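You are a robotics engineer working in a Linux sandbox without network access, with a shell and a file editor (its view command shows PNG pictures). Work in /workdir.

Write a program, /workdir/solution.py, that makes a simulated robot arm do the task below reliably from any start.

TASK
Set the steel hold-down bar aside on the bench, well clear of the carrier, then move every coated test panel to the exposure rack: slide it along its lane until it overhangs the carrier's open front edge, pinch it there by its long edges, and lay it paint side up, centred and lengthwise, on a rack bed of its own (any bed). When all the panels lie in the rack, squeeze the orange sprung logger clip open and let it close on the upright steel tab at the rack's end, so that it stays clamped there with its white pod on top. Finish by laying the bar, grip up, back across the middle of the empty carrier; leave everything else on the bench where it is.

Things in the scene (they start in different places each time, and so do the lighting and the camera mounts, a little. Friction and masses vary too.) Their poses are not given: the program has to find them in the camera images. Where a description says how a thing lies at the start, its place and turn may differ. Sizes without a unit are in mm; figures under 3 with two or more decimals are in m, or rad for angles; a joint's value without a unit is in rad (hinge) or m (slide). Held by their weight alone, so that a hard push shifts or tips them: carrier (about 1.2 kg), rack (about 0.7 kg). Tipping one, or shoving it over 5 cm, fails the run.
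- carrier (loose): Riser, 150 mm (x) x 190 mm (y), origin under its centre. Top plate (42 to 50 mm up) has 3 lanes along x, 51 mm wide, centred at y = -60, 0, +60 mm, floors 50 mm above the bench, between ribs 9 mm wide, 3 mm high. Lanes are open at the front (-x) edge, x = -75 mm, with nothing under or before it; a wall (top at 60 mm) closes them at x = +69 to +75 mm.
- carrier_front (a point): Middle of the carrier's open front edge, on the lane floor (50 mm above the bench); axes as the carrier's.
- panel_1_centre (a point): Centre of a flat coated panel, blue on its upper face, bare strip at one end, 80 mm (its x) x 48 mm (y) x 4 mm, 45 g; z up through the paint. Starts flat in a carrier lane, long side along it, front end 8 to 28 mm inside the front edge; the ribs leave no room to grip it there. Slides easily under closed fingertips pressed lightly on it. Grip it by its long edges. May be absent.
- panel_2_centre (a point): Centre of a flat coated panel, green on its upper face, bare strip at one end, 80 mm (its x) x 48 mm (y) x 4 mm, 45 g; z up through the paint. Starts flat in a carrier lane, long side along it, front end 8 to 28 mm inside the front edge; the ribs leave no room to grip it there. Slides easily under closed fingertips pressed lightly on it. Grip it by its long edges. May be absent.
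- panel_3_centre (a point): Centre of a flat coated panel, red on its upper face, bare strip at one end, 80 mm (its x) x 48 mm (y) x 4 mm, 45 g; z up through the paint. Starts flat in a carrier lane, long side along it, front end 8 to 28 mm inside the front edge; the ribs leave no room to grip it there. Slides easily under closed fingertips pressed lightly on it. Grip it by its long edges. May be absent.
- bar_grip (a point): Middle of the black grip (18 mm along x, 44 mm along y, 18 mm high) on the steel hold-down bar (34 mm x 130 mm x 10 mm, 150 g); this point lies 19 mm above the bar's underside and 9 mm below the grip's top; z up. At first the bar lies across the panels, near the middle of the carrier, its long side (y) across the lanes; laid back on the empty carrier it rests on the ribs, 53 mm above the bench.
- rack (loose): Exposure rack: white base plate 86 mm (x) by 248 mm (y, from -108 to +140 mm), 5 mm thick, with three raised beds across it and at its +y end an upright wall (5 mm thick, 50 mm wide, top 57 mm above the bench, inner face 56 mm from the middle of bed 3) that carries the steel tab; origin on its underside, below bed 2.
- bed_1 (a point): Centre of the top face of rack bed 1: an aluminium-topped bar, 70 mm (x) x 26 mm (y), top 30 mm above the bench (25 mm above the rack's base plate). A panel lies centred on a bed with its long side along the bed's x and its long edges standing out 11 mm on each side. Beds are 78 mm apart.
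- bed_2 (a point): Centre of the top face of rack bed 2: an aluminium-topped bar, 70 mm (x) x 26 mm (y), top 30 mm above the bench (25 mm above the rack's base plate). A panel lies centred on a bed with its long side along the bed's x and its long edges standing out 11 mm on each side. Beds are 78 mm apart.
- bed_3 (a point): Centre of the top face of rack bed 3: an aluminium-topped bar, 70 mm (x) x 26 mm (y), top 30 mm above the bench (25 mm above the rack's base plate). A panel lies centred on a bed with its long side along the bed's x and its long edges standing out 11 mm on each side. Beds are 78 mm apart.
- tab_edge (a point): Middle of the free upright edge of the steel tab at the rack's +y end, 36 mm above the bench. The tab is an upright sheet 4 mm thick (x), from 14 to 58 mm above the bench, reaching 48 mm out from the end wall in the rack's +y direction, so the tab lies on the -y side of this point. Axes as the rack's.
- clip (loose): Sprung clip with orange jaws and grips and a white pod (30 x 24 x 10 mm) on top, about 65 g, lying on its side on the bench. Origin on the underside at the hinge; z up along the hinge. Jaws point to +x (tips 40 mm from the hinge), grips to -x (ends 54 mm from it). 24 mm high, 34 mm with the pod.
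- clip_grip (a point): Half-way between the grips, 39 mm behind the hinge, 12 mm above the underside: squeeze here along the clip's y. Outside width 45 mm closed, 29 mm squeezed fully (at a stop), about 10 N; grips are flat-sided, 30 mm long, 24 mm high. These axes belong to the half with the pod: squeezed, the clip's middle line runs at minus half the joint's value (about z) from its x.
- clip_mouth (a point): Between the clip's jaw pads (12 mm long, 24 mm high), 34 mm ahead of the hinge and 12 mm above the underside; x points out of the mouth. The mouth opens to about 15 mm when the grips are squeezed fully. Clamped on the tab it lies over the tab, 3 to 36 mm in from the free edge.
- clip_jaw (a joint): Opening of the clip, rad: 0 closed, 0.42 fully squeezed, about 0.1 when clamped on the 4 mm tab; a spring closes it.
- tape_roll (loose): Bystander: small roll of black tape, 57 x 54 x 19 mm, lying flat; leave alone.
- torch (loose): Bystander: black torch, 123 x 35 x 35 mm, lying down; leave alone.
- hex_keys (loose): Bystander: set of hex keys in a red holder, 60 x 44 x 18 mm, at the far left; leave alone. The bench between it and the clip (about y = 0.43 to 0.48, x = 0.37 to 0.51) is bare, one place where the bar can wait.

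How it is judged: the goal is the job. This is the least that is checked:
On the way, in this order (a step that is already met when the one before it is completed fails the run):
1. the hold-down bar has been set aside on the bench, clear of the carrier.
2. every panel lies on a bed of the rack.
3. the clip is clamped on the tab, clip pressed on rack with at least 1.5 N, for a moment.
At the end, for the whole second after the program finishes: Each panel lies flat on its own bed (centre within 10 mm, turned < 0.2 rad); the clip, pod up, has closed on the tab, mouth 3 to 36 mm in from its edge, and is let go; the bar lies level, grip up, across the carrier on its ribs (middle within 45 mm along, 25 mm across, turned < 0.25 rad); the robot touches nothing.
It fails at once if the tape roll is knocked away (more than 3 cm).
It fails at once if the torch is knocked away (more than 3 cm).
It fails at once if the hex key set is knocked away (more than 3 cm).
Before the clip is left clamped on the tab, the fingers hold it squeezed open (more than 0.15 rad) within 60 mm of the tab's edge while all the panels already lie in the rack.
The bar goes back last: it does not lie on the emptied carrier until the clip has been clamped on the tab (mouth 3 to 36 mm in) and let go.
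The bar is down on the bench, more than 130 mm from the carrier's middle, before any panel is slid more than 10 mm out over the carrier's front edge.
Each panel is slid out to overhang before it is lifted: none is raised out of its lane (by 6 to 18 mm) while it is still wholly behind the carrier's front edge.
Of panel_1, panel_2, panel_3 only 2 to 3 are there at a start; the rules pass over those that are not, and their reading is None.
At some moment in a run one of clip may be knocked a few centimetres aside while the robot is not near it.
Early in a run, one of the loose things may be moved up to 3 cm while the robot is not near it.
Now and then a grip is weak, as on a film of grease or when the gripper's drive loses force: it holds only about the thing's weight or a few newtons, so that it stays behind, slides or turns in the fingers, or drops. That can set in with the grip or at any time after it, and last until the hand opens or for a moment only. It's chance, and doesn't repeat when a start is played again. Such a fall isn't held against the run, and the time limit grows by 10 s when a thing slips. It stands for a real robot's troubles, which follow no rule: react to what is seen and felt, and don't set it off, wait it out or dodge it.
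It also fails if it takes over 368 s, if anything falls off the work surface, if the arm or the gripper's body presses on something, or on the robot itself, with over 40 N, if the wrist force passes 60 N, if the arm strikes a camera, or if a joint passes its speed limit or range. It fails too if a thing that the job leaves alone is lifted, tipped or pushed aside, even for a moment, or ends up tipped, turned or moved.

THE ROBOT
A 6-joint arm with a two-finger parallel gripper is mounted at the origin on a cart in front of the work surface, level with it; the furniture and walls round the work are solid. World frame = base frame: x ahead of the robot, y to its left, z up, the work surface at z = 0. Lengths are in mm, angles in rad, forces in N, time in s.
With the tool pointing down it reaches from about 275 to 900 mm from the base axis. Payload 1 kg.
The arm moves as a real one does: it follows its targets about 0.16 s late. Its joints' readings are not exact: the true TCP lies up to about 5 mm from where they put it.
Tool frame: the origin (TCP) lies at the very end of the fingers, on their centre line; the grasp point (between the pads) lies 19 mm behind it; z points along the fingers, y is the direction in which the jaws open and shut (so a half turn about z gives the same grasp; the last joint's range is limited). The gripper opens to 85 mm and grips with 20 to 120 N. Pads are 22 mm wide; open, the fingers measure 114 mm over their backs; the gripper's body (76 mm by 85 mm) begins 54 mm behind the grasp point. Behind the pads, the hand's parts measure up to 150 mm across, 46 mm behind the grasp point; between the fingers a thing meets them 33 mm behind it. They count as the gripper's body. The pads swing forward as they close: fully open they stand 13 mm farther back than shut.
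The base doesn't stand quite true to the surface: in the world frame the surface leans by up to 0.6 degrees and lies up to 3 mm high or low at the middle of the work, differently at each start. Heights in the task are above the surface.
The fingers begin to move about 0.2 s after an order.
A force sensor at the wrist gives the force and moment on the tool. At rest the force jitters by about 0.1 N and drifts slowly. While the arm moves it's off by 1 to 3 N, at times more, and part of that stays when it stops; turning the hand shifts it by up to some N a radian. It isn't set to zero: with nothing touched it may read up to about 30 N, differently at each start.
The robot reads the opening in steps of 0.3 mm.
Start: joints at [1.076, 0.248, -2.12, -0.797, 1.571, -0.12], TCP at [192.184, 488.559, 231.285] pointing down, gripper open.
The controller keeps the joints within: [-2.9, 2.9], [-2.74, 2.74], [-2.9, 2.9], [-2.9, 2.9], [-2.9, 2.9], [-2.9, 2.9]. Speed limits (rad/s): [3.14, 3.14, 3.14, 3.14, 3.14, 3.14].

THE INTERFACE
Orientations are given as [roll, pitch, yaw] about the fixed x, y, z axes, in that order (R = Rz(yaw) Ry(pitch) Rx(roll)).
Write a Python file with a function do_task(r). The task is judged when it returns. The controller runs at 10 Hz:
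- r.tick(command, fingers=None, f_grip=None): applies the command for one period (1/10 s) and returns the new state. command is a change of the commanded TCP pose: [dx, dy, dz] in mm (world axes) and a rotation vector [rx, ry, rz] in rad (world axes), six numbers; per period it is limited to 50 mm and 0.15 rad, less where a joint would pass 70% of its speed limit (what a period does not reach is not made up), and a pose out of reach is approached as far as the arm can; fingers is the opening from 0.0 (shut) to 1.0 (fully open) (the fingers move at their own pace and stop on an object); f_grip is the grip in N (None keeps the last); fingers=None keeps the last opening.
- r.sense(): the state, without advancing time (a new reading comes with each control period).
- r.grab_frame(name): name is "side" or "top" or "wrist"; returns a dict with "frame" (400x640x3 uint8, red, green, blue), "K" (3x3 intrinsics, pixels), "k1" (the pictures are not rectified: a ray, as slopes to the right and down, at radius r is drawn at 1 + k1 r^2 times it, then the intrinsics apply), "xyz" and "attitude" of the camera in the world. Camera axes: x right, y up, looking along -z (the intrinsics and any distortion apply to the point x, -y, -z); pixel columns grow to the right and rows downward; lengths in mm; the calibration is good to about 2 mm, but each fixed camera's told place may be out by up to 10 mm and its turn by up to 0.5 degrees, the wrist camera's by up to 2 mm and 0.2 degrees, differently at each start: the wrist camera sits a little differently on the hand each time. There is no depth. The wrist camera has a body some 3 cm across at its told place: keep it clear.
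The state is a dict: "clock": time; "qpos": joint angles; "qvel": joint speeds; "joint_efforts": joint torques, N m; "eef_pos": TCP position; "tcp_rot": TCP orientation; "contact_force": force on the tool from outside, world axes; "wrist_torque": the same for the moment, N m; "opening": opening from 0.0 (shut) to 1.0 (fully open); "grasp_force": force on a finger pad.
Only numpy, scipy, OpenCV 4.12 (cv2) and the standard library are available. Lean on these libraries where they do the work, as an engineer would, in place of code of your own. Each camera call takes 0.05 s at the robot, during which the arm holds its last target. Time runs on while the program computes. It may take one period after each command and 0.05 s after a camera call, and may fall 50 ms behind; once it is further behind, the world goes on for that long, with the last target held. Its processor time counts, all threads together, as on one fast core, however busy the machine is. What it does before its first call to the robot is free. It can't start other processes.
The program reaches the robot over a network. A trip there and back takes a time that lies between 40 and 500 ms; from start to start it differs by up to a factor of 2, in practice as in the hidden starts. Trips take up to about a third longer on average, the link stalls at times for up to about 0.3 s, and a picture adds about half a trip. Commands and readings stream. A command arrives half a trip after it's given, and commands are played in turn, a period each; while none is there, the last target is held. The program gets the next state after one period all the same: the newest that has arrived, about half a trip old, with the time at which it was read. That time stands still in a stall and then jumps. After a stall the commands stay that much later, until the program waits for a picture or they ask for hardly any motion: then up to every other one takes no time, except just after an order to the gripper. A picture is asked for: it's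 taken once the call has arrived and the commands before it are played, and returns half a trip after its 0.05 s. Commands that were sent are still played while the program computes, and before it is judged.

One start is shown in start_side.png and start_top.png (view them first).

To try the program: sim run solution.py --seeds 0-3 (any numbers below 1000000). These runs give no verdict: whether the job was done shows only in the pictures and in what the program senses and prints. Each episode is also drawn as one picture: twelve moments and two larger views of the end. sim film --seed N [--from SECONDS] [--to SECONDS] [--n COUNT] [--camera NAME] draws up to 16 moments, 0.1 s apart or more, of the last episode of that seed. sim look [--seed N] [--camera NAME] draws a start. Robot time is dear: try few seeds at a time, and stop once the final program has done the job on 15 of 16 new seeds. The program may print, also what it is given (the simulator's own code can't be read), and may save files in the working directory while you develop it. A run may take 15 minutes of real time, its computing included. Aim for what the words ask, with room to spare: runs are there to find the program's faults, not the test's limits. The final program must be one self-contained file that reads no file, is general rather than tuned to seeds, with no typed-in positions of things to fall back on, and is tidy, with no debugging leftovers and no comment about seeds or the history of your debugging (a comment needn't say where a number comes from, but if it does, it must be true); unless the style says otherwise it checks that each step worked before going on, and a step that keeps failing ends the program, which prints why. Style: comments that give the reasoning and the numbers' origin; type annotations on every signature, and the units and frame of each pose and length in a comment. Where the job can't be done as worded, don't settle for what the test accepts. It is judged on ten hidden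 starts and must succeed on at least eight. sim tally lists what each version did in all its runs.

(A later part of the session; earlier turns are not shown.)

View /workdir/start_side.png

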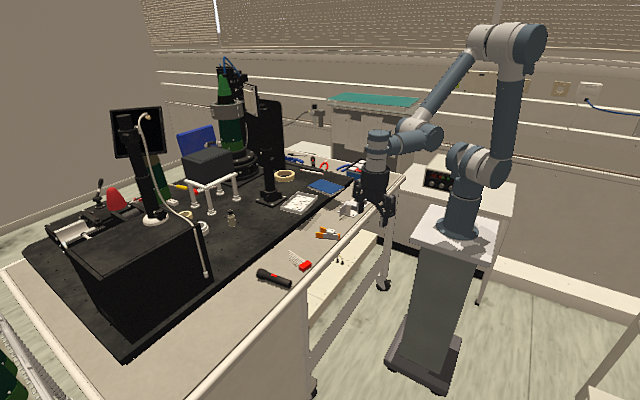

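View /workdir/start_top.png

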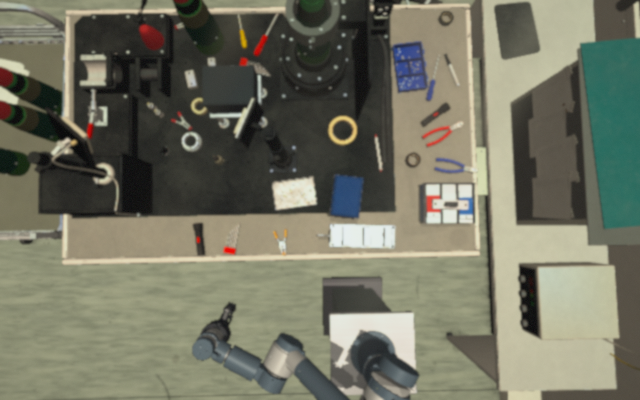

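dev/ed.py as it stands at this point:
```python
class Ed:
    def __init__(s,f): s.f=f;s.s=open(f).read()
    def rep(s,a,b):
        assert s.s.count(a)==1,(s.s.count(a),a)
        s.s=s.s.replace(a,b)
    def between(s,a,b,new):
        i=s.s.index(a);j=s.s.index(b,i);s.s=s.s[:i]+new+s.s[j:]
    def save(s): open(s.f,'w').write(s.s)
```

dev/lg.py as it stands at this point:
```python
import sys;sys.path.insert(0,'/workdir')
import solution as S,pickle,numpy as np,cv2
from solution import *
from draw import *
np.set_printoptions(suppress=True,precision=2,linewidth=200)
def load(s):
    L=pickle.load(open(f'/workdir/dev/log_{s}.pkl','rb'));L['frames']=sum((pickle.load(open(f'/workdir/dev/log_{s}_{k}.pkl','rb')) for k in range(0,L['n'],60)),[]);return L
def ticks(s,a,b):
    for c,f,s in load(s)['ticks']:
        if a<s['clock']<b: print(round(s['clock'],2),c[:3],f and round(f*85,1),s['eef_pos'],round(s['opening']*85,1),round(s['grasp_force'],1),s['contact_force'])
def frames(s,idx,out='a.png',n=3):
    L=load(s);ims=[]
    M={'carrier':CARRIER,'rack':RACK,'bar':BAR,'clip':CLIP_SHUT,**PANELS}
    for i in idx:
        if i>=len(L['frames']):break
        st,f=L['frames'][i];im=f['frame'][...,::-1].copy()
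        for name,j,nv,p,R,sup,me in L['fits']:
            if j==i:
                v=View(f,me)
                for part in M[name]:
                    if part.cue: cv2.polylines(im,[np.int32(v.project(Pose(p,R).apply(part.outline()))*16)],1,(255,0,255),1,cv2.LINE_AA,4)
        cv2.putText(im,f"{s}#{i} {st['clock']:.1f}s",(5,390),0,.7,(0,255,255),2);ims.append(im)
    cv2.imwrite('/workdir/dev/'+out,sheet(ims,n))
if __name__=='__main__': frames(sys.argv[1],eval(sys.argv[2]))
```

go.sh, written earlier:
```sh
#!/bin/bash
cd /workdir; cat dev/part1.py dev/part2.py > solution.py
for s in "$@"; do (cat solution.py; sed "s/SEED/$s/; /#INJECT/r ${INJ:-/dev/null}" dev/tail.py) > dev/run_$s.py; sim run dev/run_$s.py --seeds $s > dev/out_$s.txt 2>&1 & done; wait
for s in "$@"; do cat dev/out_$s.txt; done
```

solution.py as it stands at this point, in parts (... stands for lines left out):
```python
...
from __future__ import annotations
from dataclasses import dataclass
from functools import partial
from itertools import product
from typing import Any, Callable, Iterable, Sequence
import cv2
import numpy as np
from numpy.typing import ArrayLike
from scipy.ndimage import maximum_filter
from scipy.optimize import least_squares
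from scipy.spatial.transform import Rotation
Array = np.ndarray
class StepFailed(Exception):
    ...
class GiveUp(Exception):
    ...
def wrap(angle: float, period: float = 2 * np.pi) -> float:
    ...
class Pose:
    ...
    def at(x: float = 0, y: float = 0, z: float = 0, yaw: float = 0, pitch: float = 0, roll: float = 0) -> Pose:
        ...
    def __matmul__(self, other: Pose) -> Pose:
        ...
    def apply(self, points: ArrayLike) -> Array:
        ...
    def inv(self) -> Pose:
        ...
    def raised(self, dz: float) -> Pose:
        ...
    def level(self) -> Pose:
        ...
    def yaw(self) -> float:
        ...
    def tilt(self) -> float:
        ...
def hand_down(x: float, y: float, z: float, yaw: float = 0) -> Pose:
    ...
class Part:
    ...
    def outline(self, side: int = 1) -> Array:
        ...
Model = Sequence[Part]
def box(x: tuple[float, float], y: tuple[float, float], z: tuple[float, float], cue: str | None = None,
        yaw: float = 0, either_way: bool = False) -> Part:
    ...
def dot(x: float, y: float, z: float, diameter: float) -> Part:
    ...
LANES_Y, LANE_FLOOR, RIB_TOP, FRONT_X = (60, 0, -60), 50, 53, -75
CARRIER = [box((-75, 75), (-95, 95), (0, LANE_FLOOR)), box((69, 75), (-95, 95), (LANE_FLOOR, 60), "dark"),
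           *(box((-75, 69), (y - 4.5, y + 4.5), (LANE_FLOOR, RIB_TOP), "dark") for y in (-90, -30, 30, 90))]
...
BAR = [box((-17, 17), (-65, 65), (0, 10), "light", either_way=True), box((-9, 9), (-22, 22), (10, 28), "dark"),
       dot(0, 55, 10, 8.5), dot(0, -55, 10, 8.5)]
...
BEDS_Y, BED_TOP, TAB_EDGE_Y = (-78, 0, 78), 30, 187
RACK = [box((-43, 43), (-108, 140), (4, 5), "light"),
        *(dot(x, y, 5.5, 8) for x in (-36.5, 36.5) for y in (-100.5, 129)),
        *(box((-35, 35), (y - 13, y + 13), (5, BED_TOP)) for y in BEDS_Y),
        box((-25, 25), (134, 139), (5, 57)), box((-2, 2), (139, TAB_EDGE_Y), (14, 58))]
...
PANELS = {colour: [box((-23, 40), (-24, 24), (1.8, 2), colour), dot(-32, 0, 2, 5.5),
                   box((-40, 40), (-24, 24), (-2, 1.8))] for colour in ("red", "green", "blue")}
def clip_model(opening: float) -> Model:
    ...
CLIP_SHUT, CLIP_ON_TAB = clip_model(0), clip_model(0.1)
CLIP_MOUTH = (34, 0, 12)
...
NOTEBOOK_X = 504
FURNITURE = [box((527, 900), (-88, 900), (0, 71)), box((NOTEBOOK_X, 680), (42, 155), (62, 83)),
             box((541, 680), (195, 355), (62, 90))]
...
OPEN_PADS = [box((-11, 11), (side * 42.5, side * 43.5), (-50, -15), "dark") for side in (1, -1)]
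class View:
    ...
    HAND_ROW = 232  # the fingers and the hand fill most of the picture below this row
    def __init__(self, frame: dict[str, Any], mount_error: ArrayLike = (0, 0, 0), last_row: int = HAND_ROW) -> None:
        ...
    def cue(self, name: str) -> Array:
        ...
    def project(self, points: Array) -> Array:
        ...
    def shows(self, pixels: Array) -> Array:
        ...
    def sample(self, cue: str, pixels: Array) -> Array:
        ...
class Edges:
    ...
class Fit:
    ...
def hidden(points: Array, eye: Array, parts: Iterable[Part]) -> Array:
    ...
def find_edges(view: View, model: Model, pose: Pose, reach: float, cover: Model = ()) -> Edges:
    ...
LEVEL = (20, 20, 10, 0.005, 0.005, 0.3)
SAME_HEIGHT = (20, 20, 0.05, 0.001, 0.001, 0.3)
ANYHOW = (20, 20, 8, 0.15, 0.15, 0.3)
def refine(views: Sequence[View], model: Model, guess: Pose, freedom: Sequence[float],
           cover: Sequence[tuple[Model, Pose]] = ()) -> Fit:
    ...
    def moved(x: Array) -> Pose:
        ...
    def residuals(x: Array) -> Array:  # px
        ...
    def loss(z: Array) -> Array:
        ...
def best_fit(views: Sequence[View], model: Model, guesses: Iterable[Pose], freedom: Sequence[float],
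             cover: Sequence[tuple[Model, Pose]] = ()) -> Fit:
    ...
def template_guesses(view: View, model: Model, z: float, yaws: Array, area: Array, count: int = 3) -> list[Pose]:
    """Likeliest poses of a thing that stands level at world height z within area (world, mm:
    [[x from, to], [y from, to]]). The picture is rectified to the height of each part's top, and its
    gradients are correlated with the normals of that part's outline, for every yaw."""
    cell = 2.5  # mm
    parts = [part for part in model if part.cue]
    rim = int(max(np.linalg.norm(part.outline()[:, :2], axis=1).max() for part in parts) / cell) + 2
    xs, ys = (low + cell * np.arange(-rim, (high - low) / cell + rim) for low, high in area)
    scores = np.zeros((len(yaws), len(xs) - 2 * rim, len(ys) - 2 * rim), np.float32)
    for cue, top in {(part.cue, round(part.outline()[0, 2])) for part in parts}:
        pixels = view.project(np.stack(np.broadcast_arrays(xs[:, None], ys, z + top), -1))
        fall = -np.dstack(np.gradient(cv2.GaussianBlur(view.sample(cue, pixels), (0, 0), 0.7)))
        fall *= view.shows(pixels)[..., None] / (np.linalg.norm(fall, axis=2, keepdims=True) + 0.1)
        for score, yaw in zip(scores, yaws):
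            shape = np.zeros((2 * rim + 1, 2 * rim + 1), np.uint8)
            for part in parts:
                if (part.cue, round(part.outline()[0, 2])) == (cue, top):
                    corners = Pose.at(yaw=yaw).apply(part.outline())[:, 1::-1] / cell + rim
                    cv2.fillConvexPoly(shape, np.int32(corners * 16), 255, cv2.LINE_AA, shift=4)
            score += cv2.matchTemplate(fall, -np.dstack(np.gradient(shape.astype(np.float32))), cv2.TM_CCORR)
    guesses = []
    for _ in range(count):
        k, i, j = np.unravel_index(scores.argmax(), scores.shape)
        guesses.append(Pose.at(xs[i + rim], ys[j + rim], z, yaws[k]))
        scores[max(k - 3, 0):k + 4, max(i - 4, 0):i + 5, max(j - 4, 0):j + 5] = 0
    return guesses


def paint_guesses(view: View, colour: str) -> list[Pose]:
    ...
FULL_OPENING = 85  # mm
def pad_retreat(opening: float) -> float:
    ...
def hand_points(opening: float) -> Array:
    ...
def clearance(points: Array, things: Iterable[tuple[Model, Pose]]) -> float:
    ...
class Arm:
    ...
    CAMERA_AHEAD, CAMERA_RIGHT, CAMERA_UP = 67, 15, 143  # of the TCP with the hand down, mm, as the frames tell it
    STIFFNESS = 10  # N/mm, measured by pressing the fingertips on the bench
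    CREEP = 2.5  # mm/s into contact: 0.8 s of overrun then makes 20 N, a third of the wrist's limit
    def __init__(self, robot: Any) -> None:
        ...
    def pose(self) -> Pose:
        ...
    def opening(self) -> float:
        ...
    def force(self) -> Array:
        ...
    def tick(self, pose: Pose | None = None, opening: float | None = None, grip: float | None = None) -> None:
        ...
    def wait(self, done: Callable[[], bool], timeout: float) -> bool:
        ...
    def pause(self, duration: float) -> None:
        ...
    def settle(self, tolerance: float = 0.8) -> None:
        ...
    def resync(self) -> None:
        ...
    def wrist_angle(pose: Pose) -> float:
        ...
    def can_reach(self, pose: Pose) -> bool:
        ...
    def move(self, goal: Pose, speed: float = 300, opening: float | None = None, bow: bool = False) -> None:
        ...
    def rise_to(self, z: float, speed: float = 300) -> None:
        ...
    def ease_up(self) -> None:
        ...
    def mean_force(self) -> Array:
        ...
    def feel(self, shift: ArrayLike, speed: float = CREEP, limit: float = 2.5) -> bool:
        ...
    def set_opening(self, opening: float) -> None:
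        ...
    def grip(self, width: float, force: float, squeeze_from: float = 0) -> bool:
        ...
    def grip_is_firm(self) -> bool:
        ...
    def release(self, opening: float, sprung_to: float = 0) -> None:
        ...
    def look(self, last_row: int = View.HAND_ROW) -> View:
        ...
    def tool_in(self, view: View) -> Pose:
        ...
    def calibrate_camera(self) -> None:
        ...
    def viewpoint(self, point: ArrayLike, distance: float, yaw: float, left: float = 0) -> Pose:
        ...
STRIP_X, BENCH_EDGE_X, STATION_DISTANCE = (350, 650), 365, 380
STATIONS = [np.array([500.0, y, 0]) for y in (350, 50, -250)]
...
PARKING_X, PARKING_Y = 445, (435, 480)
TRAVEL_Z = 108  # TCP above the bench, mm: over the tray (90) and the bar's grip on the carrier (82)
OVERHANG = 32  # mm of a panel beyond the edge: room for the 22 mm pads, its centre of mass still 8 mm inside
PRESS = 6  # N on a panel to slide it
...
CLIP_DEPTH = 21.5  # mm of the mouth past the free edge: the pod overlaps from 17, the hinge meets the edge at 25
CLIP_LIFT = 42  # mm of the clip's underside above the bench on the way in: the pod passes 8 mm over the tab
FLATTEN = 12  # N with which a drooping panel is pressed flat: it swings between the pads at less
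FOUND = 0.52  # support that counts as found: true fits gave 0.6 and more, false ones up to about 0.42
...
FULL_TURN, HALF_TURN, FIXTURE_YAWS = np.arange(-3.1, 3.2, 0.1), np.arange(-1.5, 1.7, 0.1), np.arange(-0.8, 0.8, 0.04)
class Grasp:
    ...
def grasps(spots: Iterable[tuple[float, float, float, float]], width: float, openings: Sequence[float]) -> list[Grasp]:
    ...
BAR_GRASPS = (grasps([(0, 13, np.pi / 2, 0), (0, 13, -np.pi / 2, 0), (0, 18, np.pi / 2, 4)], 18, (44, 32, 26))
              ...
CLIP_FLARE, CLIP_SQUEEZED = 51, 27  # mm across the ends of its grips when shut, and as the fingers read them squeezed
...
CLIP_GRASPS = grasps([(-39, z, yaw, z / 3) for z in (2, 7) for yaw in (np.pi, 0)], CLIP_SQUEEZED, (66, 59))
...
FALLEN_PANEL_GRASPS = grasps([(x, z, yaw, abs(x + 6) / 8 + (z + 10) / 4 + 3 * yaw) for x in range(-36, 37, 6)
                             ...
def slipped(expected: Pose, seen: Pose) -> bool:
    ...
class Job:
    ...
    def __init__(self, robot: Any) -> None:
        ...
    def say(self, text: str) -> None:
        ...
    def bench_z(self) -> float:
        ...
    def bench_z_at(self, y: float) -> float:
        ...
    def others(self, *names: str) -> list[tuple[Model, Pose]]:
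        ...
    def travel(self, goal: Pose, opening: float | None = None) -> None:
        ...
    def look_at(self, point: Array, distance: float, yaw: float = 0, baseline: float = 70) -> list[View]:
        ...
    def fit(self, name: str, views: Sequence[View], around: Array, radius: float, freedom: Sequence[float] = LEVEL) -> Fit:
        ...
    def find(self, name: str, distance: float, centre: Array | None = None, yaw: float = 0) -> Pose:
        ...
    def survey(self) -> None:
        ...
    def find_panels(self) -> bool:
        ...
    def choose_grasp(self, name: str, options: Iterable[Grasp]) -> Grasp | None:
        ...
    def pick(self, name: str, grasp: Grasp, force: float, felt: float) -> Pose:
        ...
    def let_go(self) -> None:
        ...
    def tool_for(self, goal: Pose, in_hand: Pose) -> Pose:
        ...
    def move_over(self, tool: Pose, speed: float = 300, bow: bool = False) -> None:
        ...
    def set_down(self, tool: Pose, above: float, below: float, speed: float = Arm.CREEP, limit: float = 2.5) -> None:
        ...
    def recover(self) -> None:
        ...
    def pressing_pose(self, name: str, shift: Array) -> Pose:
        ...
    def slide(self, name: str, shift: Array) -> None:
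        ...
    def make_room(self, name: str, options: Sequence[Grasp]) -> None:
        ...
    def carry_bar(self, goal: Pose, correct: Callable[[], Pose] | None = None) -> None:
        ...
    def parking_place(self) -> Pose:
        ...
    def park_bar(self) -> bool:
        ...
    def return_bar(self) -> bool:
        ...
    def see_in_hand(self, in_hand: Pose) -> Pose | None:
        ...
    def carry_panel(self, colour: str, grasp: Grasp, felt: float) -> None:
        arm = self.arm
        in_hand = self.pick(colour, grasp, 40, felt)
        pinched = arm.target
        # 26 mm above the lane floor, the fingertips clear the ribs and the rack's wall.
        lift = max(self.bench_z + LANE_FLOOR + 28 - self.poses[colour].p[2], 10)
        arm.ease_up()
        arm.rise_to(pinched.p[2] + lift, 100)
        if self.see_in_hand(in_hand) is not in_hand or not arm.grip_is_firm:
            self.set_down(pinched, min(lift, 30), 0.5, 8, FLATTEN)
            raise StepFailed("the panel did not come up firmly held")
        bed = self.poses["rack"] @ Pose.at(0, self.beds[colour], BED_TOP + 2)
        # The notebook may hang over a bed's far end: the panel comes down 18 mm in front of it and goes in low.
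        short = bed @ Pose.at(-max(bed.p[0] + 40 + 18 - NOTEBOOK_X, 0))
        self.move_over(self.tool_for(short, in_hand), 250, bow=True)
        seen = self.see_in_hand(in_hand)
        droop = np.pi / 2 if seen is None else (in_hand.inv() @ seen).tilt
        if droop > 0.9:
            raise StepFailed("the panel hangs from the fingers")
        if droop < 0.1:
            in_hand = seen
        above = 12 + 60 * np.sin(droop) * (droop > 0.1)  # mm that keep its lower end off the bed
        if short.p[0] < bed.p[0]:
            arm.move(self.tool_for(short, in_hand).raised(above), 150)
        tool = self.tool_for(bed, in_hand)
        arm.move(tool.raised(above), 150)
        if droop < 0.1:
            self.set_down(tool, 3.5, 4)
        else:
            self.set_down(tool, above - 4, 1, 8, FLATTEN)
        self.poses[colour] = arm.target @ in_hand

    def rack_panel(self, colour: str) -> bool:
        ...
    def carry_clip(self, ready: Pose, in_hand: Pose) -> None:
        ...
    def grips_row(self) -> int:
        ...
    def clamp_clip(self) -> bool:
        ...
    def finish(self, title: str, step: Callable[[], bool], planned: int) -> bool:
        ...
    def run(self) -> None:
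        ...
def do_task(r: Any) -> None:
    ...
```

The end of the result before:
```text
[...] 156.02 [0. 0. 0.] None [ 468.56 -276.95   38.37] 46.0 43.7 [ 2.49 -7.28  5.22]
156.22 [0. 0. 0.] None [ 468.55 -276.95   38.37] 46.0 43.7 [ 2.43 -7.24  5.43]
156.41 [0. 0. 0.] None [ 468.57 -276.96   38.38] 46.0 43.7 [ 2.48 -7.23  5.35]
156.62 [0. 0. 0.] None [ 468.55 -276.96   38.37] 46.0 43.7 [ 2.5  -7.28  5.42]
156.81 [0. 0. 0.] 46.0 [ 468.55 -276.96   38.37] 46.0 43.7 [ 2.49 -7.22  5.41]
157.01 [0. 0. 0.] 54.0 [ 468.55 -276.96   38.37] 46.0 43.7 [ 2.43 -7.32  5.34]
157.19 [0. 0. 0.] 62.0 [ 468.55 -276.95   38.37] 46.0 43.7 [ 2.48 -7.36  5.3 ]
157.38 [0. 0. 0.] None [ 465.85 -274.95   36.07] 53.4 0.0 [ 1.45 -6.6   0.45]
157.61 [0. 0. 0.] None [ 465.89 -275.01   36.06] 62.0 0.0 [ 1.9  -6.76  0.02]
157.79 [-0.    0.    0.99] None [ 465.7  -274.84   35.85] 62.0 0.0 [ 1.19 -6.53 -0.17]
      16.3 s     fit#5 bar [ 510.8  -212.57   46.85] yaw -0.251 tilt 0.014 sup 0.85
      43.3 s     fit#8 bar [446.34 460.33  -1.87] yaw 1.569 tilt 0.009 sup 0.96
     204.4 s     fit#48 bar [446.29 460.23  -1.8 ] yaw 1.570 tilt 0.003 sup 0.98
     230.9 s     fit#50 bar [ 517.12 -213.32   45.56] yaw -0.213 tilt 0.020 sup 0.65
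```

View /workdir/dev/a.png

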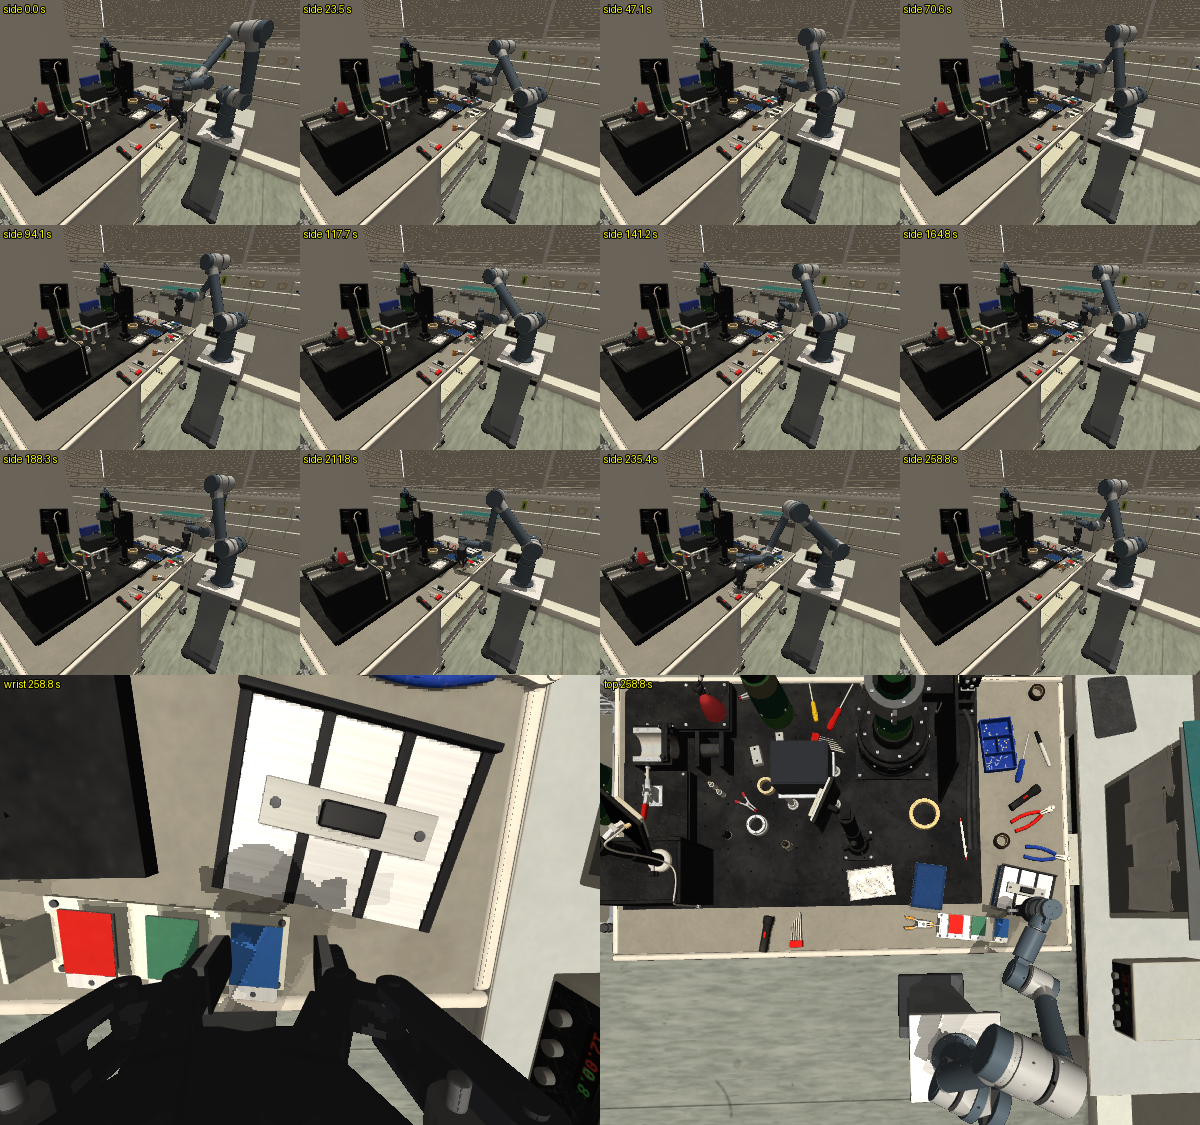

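```bash
cd /workdir/dev; python3 - <<'E'
from ed import Ed
e=Ed('part2.py')
e.rep('''        if self.see_in_hand(in_hand) is not in_hand or not arm.grip_is_firm:
            self.set_down(pinched, min(lift, 30), 0.5, 8, FLATTEN)
            raise''','''        seen = self.see_in_hand(in_hand)
        if seen is not in_hand or not arm.grip_is_firm:  # back to where it lay
            if seen and (in_hand.inv() @ seen).tilt < 0.1:
                self.set_down(pinched @ in_hand @ seen.inv(), 4, 3)
            else:
                self.set_down(pinched, min(lift, 30), 0.5, 8, FLATTEN)
            raise''')
e.save()
E
cat > inj_base.py <<'E'
_ji=Job.__init__
def _init(self,r):
    _ji(self,r);job=self;arm=self.arm;real=r.tick;st={'n':0,'w':0}
    def tick(c,f=None,g=None):
        if st['n']>0:
            st['n']-=1;f=st['w']/85 if st['n'] else 0.0
        elif job.held and arm.held_width and FAULTS:
            for k,(kind,cond,extra,n) in enumerate(FAULTS):
                if (job.held==kind or kind=='panel' and job.held in PANELS) and cond(job,arm.target.p):
                    job.say(f"INJECT {kind} {extra} at {arm.target.p}");st['n']=n;st['w']=arm.held_width+extra;f=st['w']/85;FAULTS.pop(k);break
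        return real(c,f,g)
    r.tick=tick
Job.__init__=_init
def rk(job): return job.poses['rack'].p[1]
def nth(job,k): return list(job.beds).index(job.held)==k
E
mk(){ cat inj_base.py > inj_$1.py; cat >> inj_$1.py; }
mk 10 <<'E'
FAULTS=[('bar',lambda j,p:p[1]>rk(j)-30,8,4),('panel',lambda j,p:nth(j,0) and p[1]>rk(j)-150,8,4),('panel',lambda j,p:nth(j,1) and p[2]>55 and p[1]>j.poses[j.held].p[1]+60,1.8,4)]
E
mk 11 <<'E'
FAULTS=[('panel',lambda j,p:nth(j,0) and p[1]>rk(j)-70,8,4),('clip',lambda j,p:p[2]>35,14,5),('bar',lambda j,p:j.beds and p[1]<rk(j)+60,8,4)]
E
mk 12 <<'E'
FAULTS=[('bar',lambda j,p:p[1]>-150,8,4),('panel',lambda j,p:nth(j,0) and p[2]>50,1.8,4),('panel',lambda j,p:nth(j,1) and p[2]>55 and p[1]>j.poses[j.held].p[1]+15,8,4)]
E
for s in 10 11 12; do INJ=dev/inj_$s.py ./go.sh $s >/dev/null & sleep 1; done; wait; for s in 10 11 12; do grep -v "fit#.*\(carrier\|rack\)\|touch" out_$s.txt; done
```

```text
seed 10: ran (202.31 s, 10.0 s of it while the program computed)
  peaks (forces smoothed over 0.04 s; joint_speed as a share of its limit): {'wrist_N': 14.57, 'joint_speed': 0.4}
  printed:
       9.7 s  DBG rack [464.25  10.65  -1.23] 0.87 joint [464.18  10.89  -0.6 ] 0.52
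       9.7 s  DBG carrier [ 547.19 -266.44   -3.57] 0.89 joint [ 547.22 -266.34   -3.53] 0.74
       9.7 s     fit#3 clip [415.05 291.97  -2.61] yaw -2.817 tilt 0.027 sup 0.97
       9.7 s  DBG clip [415.05 291.97  -2.61] 0.97 joint [414.28 292.31   0.59] 0.79
      15.3 s     fit#5 bar [ 537.74 -262.01   50.76] yaw -0.203 tilt 0.028 sup 0.90
      23.2 s  INJECT bar 8 at [466.43   4.57 108.96]
      23.8 s  bar aside: it slipped out of the fingers
      28.0 s     fit#7 bar [461.76  68.81  16.47] yaw 1.001 tilt 0.176 sup 0.40
      30.9 s     fit#8 bar [458.84  70.07  27.79] yaw 0.997 tilt 0.043 sup 0.86
      35.2 s     fit#10 bar [458.38  69.58  29.28] yaw 0.994 tilt 0.046 sup 0.82
      43.1 s  DBG park 365.0 564.0 464.5 2.5
      58.7 s     fit#13 bar [445.27 465.78   0.17] yaw -1.569 tilt 0.018 sup 0.91
      58.7 s  bar aside: done
      67.0 s     fit#17 red [ 546.64 -204.59   49.36] yaw -0.247 tilt 0.039 sup 0.99
      67.0 s     fit#17 green [ 529.22 -262.24   49.53] yaw -0.247 tilt 0.041 sup 1.00
      67.0 s     fit#17 blue [0. 0. 0.] yaw 0.000 tilt 0.000 sup 0.00
      67.0 s  counting the panels: done
      70.0 s     fit#19 red [ 546.88 -204.87   49.75] yaw -0.245 tilt 0.024 sup 1.00
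      70.0 s  DBG red bed [  56.26 -224.12   20.19] -0.367 0.021 carrier [-15.76  59.82  53.29] 0.001 0.023
      84.6 s     fit#21 red [ 497.72 -192.88   50.17] yaw -0.242 tilt 0.021 sup 0.96
      84.6 s  DBG red bed [   8.92 -206.22   20.45] -0.365 0.020 carrier [-66.33  59.48  53.7 ] 0.003 0.021
      90.2 s  DBG in hand [-0.14  0.13  1.46] 0.004 0.95
      90.8 s  INJECT panel 8 at [ 435.14 -119.53   62.42]
      91.3 s  red panel onto the rack: it slipped out of the fingers
      96.1 s     fit#24 red [452.76 -79.23  48.47] yaw -0.242 tilt 0.001 sup 0.00
      98.2 s     fit#25 red [452.76 -79.23  48.47] yaw -0.242 tilt 0.001 sup 0.00
     100.6 s     fit#26 red [452.76 -79.23  48.47] yaw -0.242 tilt 0.001 sup 0.00
     104.4 s     fit#27 red [369.43 552.85 -23.22] yaw 2.597 tilt 0.868 sup 0.78
     107.9 s     fit#29 red [382.7  533.53  -5.99] yaw 2.563 tilt 1.158 sup 0.51
     107.9 s  red panel onto the rack: cannot find the red
     111.0 s     fit#31 red [382.64 533.49  -6.09] yaw 2.564 tilt 1.159 sup 0.52
     113.2 s     fit#32 red [369.21 553.35 -24.24] yaw 2.593 tilt 0.871 sup 0.81
     116.7 s     fit#34 red [382.75 533.32  -6.33] yaw 2.571 tilt 1.156 sup 0.51
     120.5 s     fit#35 red [370.44 552.91 -23.74] yaw 2.584 tilt 0.876 sup 0.03
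     122.8 s     fit#36 red [369.21 553.35 -24.24] yaw 2.593 tilt 0.871 sup 0.00
     122.8 s  red panel onto the rack: cannot find the red
     129.5 s     fit#38 red [382.79 532.73  -8.6 ] yaw 2.603 tilt 1.152 sup 0.49
     132.1 s     fit#39 red [367.96 555.31 -27.95] yaw 2.599 tilt 0.862 sup 0.81
     135.6 s     fit#41 red [383.19 538.8  -17.13] yaw -2.873 tilt 1.138 sup 0.51
     139.4 s     fit#42 red [367.96 555.31 -27.95] yaw 2.599 tilt 0.862 sup 0.00
     141.8 s     fit#43 red [367.96 555.31 -27.95] yaw 2.599 tilt 0.862 sup 0.00
     141.8 s  red panel onto the rack: cannot find the red
     148.4 s     fit#45 red [382.98 532.23  -8.42] yaw 2.662 tilt 1.140 sup 0.53
     148.4 s  DBG red bed [-16.68 526.56 -38.8 ] 2.541 1.140 carrier [-353.87  734.92   -5.34] 2.907 1.140
     160.0 s  red panel onto the rack: the fingers closed to 43 mm instead of 48
     169.0 s     fit#47 red [374.7  529.36 -18.57] yaw 0.410 tilt 1.160 sup 0.53
     169.0 s  DBG red bed [-25.24 524.7  -48.95] 0.290 1.161 carrier [-361.2   730.11  -15.49] 0.657 1.161
     177.4 s  red panel onto the rack: the fingers closed to 42 mm instead of 48
     188.3 s     fit#49 red [381.42 535.41  -9.85] yaw -2.670 tilt 1.193 sup 0.49
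     190.7 s     fit#50 red [367.93 550.62 -27.28] yaw 2.602 tilt 0.872 sup 0.78
     194.2 s     fit#52 red [376.99 528.27  -8.45] yaw 0.502 tilt 1.244 sup 0.49
     198.0 s     fit#53 red [367.59 550.79 -27.52] yaw 2.573 tilt 0.886 sup 0.08
     200.3 s     fit#54 red [367.93 550.62 -27.28] yaw 2.602 tilt 0.872 sup 0.00
     200.3 s  red panel onto the rack: cannot find the red
     200.7 s  giving up: red panel onto the rack: it keeps failing
seed 10 drawn, picture: /workdir/pics/film_23_10.png
1 run
seed 11: ran (11.94 s, 1.03 s of it while the program computed)
  peaks (forces smoothed over 0.04 s; joint_speed as a share of its limit): {'wrist_N': 0.73, 'joint_speed': 0.22}
  printed:
       9.5 s  giving up: cannot find the rack
seed 11 drawn, picture: /workdir/pics/film_24_11.png
1 run
seed 12: ran (166.39 s, 4.72 s of it while the program computed)
  peaks (forces smoothed over 0.04 s; joint_speed as a share of its limit): {'wrist_N': 23.54, 'joint_speed': 0.41}
  printed:
      10.1 s  DBG rack [457.19  94.5   -1.78] 0.92 joint [457.27  94.88  -0.85] 0.68
      10.1 s  DBG carrier [ 565.05 -270.18    0.41] 0.87 joint [ 565.15 -270.11    0.72] 0.78
      10.1 s     fit#3 clip [466.24 422.87  -4.35] yaw -2.282 tilt 0.046 sup 0.85
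      10.1 s  DBG clip [466.24 422.87  -4.35] 0.85 joint [466.38 422.24  -0.98] 0.68
      16.0 s     fit#5 bar [ 559.56 -264.58   54.38] yaw -0.268 tilt 0.017 sup 0.84
      23.7 s  INJECT bar 8 at [ 503.91 -147.78  108.41]
      24.3 s  bar aside: it slipped out of the fingers
      29.7 s     fit#7 bar [486.13 -76.58   0.44] yaw 0.065 tilt 0.015 sup 0.90
      39.5 s  DBG park 504.0 518.0 480.0 -4.3
      53.9 s     fit#10 bar [446.2  480.93  11.08] yaw 1.587 tilt 0.225 sup 0.74
      60.4 s  the grip on the bar is weak: gripping again
      66.1 s  DBG park 488.0 515.0 480.0 -4.3
      78.6 s     fit#13 bar [445.06 477.8   10.8 ] yaw 1.533 tilt 0.250 sup 0.79
      88.1 s  DBG park 488.0 515.0 480.0 -4.3
     100.3 s     fit#16 bar [445.15 477.64  10.91] yaw 1.530 tilt 0.251 sup 0.79
     110.0 s  DBG park 488.0 515.0 480.0 -4.3
     122.0 s     fit#19 bar [445.06 477.71  10.88] yaw -1.609 tilt 0.251 sup 0.77
     128.6 s  the grip on the bar is weak: gripping again
     134.3 s  DBG park 488.0 515.0 480.0 -4.3
     147.5 s     fit#22 bar [445.13 478.29  10.71] yaw -1.607 tilt 0.240 sup 0.77
     157.1 s  DBG park 488.0 515.0 480.0 -4.3
     164.8 s  giving up: bar aside: it keeps failing
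seed 12 drawn, picture: /workdir/pics/film_25_12.png
1 run
```

```bash
cd /workdir/dev; python3 lg.py 10 '[7,23,24]'; cp a.png a1.png; python3 lg.py 11 '[1,2,3]'; cp a.png a2.png; python3 lg.py 12 '[1,8,10]'; python3 -c "
import cv2,numpy as np;cv2.imwrite('a.png',np.vstack([cv2.imread(f) for f in ('a1.png','a2.png','a.png')]))"; grep fit out_11.txt; cd ..; sim film --seed 10 --from 90.6 --to 92.2 --n 12 --camera wrist
```

View /workdir/dev/a.png

```text
       9.5 s     fit#3 rack [485.47 217.28  -3.75] yaw 0.011 tilt 0.000 sup 0.13
       9.5 s     fit#3 rack [408.96 -56.23   5.84] yaw 0.017 tilt 0.000 sup 0.26
       9.5 s     fit#3 rack [ 535.53 -293.84    2.36] yaw -0.283 tilt 0.000 sup 0.27
picture: /workdir/pics/part_5_10.png
```

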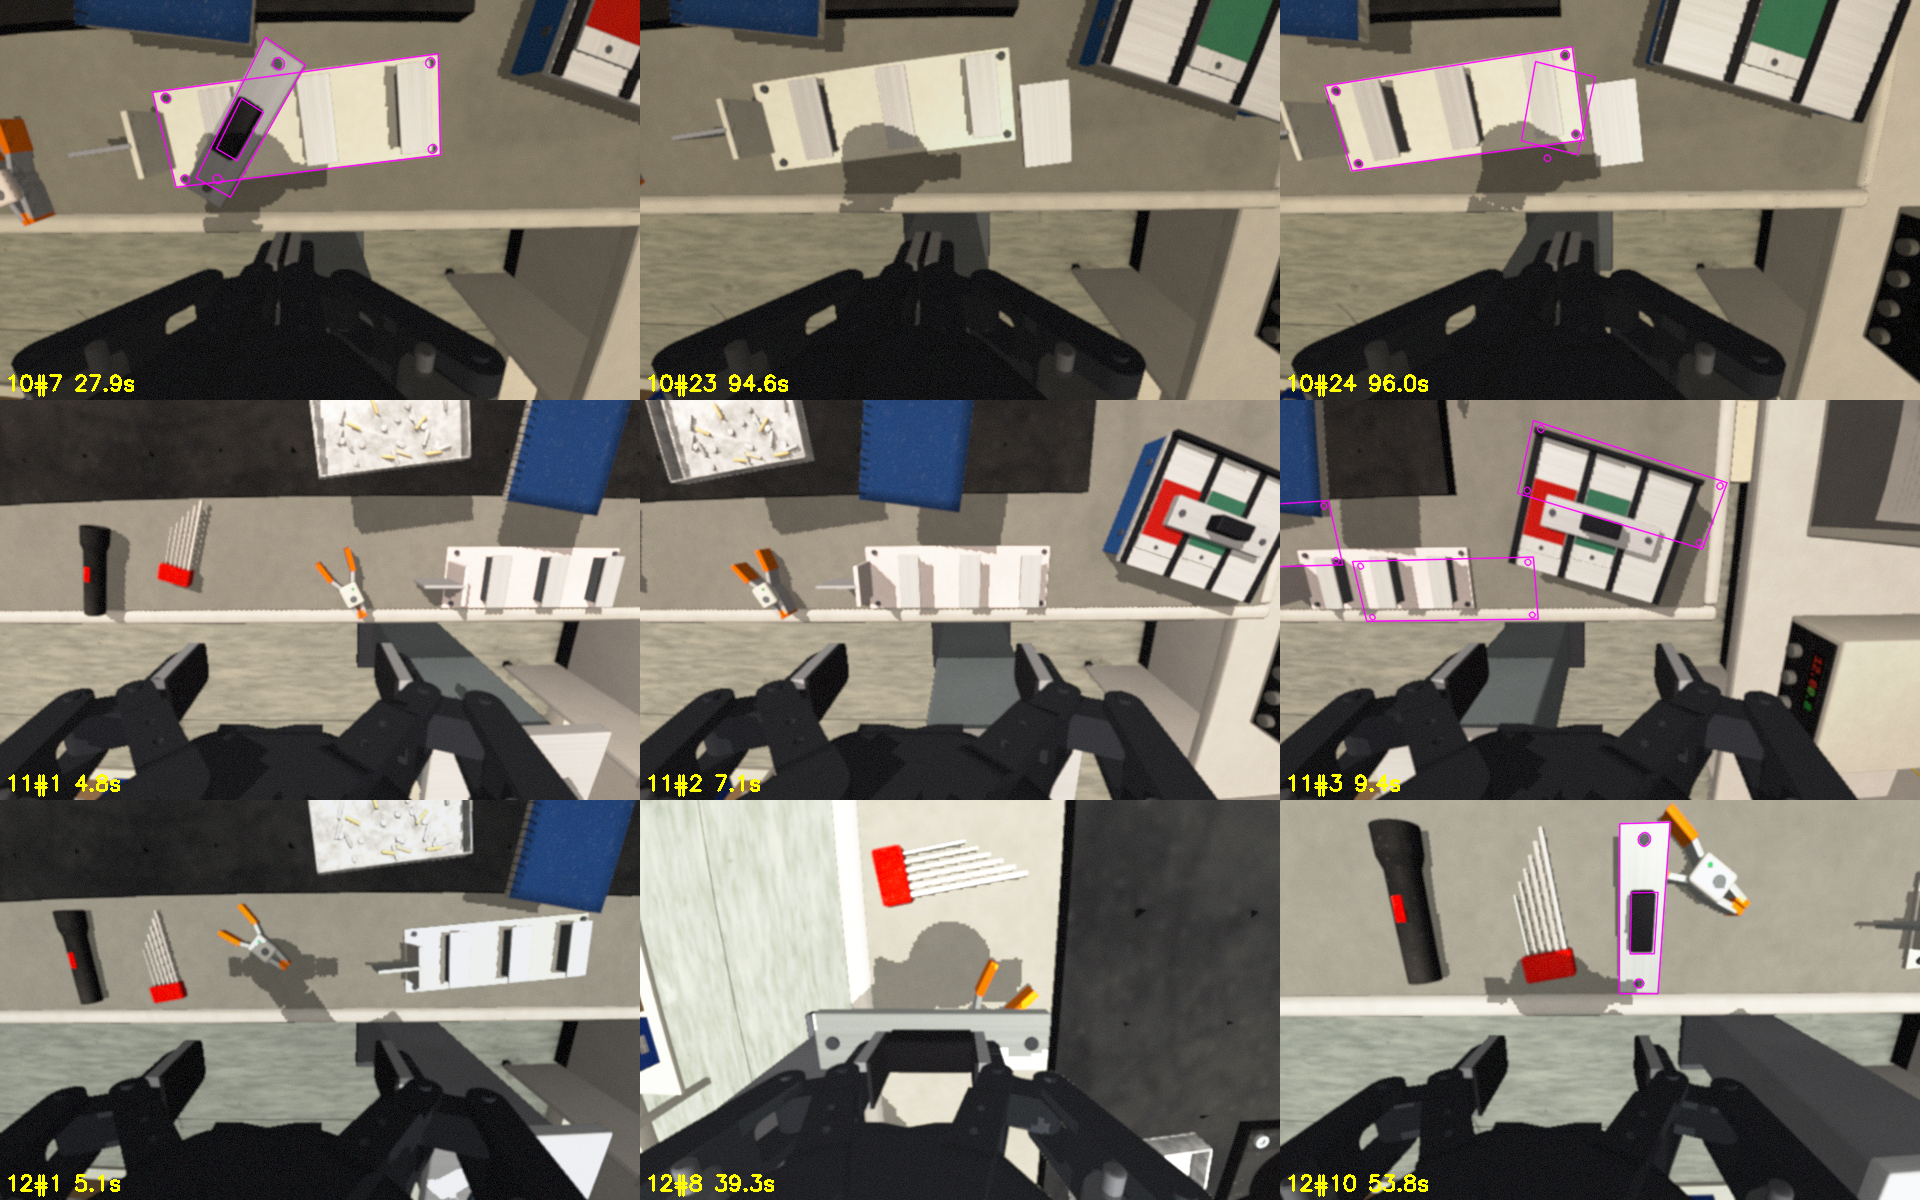

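```bash
cd /workdir/dev; python3 - <<'E'
from ed import Ed
e=Ed('part1.py')
e.rep('''            score += cv2.matchTemplate(fall, -np.dstack(np.gradient(shape.astype(np.float32))), cv2.TM_CCORR)
''','''            normals = -np.dstack(np.gradient(shape.astype(np.float32) / 255))
            length = np.linalg.norm(normals, axis=2).sum() * cell  # of the outline, mm
            score += cv2.matchTemplate(fall, normals, cv2.TM_CCORR) / np.sqrt(length)  # long plain edges prove little
''')
e.rep("        scores[max(k - 3, 0):k + 4,","        scores[max(k - 2, 0):k + 3,")
e.rep("max(j - 4, 0):j + 5] = 0","max(j - 4, 0):j + 5] = 0")
e.save()
E
cat part1.py part2.py > ../solution.py; cat > t9.py <<'E'
from lg import *
import time
for s in (1,2,4,5,6,7,8,9,10,11,12):
    L=load(s);V=[View(L['frames'][k][1]) for k in (1,2,3)]
    for name,m,k,yaws in (('rack',RACK,1,FIXTURE_YAWS),('carrier',CARRIER,2,FIXTURE_YAWS),('clip',CLIP_SHUT,0,FULL_TURN)):
        c=STATIONS[k];area=np.c_[c[:2]-190,c[:2]+190];area[0]=area[0].clip(*STRIP_X)
        g=template_guesses(V[k],m,0,yaws,area,5);fs=[refine([V[k]],m,x,LEVEL) for x in g]
        print(s,name,np.array([f.support for f in fs]),max(fs,key=lambda f:f.support).pose.p,end=' | ')
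    print()
L=load(10);V=[View(L['frames'][k][1]) for k in (6,7)]
for z in (0,30,53):
  for v in V:
    g=template_guesses(v,BAR,z,HALF_TURN,np.array([[380,530],[0,150]]));print(z,[(x.p,round(refine(V,BAR,x,ANYHOW).support,2)) for x in g])
E
python3 t9.py; grep -B2 "fit#7 bar" out_10.txt; python3 -c "
from lg import *
ticks(10,23.1,24.2)"
```

```text
1 rack [0.7  0.37 0.37 0.38 0.34] [466.16 -42.    -0.73] | 1 carrier [0.82 0.57 0.59 0.61 0.53] [ 510.21 -287.7    -2.17] | 1 clip [0.89 0.88 0.34 0.18 0.34] [409.53 217.06  -2.48] | 
2 rack [0.83 0.42 0.24 0.26 0.22] [470.76  40.3   -4.84] | 2 carrier [0.87 0.62 0.62 0.59 0.57] [ 472.3  -241.21   -6.57] | 2 clip [0.89 0.26 0.37 0.15 0.22] [411.59 271.99  -5.88] | 
4 rack [0.95 0.18 0.31 0.22 0.17] [424.63  69.95  -1.19] | 4 carrier [0.88 0.61 0.69 0.6  0.61] [ 529.28 -240.34   -0.56] | 4 clip [0.97 0.27 0.2  0.36 0.2 ] [414.42 301.69  -4.59] | 
5 rack [0.96 0.16 0.24 0.29 0.17] [464.11  86.2   -5.48] | 5 carrier [0.88 0.61 0.64 0.65 0.19] [ 520.55 -215.62   -8.07] | 5 clip [0.92 0.27 0.14 0.22 0.34] [476.01 351.4   -1.16] | 
6 rack [0.97 0.36 0.16 0.18 0.15] [425.56  10.37   0.44] | 6 carrier [0.87 0.59 0.6  0.66 0.65] [ 540.56 -216.6     0.36] | 6 clip [0.97 0.24 0.21 0.2  0.16] [441.11 259.02   0.05] | 
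7 rack [0.92 0.4  0.36 0.35 0.41] [445.25 -83.4   -4.75] | 7 carrier [0.85 0.54 0.46 0.5  0.37] [ 570.3  -239.47   -4.93] | 7 clip [0.97 0.18 0.3  0.16 0.19] [443.23 255.14  -1.09] | 
8 rack [0.94 0.19 0.17 0.25 0.33] [449.54 -24.37  -2.34] | 8 carrier [0.86 0.65 0.61 0.19 0.6 ] [ 522.26 -263.32   -2.18] | 8 clip [0.76 0.76 0.26 0.33 0.17] [450.98 241.59  -1.22] | 
9 rack [0.96 0.33 0.17 0.19 0.23] [474.59  28.91  -2.26] | 9 carrier [0.88 0.64 0.62 0.64 0.59] [ 486.06 -254.75   -0.85] | 9 clip [0.97 0.16 0.2  0.18 0.18] [437.27 356.1   -3.39] | 
10 rack [0.89 0.4  0.36 0.31 0.32] [464.09  10.69  -2.01] | 10 carrier [0.89 0.63 0.66 0.65 0.66] [ 547.03 -266.41   -4.39] | 10 clip [0.97 0.22 0.24 0.28 0.13] [414.53 292.38  -2.39] | 
11 rack [0.18 0.24 0.84 0.23 0.16] [423.71  33.91  -6.03] | 11 carrier [0.87 0.63 0.61 0.65 0.26] [ 496.78 -254.35   -4.76] | 11 clip [0.91 0.32 0.33 0.33 0.26] [409.   307.37  -6.88] | 
12 rack [0.92 0.37 0.41 0.3  0.37] [458.95  93.48  -0.52] | 12 carrier [0.87 0.61 0.8  0.55 0.5 ] [ 566.82 -271.19    1.71] | 12 clip [0.85 0.24 0.21 0.17 0.21] [468.65 420.51  -2.3 ] | 
0 [(array([460. ,  67.5,   0. ]), np.float64(0.42)), (array([475. ,  57.5,   0. ]), np.float64(0.23)), (array([410. ,  47.5,   0. ]), np.float64(0.17))]
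0 [(array([462.5,  75. ,   0. ]), np.float64(0.28)), (array([472.5, 117.5,   0. ]), np.float64(0.11)), (array([382.5,  85. ,   0. ]), np.float64(0.14))]
30 [(array([457.5,  70. ,  30. ]), np.float64(0.83)), (array([447.5,  12.5,  30. ]), np.float64(0.14)), (array([487.5,  47.5,  30. ]), np.float64(0.26))]
30 [(array([512.5,   2.5,  30. ]), np.float64(0.3)), (array([457.5,  70. ,  30. ]), np.float64(0.83)), (array([417.5,  60. ,  30. ]), np.float64(0.12))]
53 [(array([452.5,  25. ,  53. ]), np.float64(0.14)), (array([380. ,  47.5,  53. ]), np.float64(0.53)), (array([487.5,  47.5,  53. ]), np.float64(0.16))]
53 [(array([450. ,  12.5,  53. ]), np.float64(0.17)), (array([487.5,  40. ,  53. ]), np.float64(0.13)), (array([505.,   0.,  53.]), np.float64(0.27))]
      23.8 s  bar aside: it slipped out of the fingers
      28.0 s     fit#7 rack [463.81  10.89  -1.24] yaw 0.122 tilt 0.000 sup 0.81
      28.0 s     fit#7 bar [461.76  68.81  16.47] yaw 1.001 tilt 0.176 sup 0.40
23.16 [-4.07 27.67  0.  ] None [ 487.2  -117.26  109.84] 16.3 60.4 [2.39 9.37 4.96]
23.23 [-3.77 29.16  0.  ] None [ 483.83 -100.09  109.91] 16.3 60.4 [2.26 9.51 5.03]
23.36 [-3.46 30.49  0.  ] 24.3 [478.43 -69.32 110.01] 16.3 60.4 [2.56 9.13 5.01]
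23.44 [-3.13 31.61  0.  ] 24.3 [475.06 -47.28 110.06] 16.3 60.4 [ 2.35 10.55  4.77]
23.53 [-2.79 32.5   0.  ] 24.3 [471.53 -21.79 110.11] 16.3 60.4 [ 2.47 10.65  4.82]
23.66 [-2.45 33.12  0.  ] 24.3 [467.07  14.91 110.16] 16.3 60.4 [2.76 9.93 4.85]
23.76 [-2.12 33.44  0.  ] 0.0 [464.5   45.69 110.74] 24.3 0.0 [ 3.71 10.91  6.69]
23.84 [0. 0. 0.] None [461.12  72.15 110.65] 24.3 0.0 [ 2.57 10.68  4.92]
23.97 [0. 0. 0.] None [458.65 112.94 112.93] 24.3 0.0 [ 2.58 11.3   5.99]
24.07 [0. 0. 0.] None [456.07 145.16 113.06] 24.3 0.0 [ 2.5  12.18  5.86]
24.16 [0. 0. 0.] None [454.61 159.45 113.14] 12.2 0.0 [ 2.97 11.6   6.09]
```

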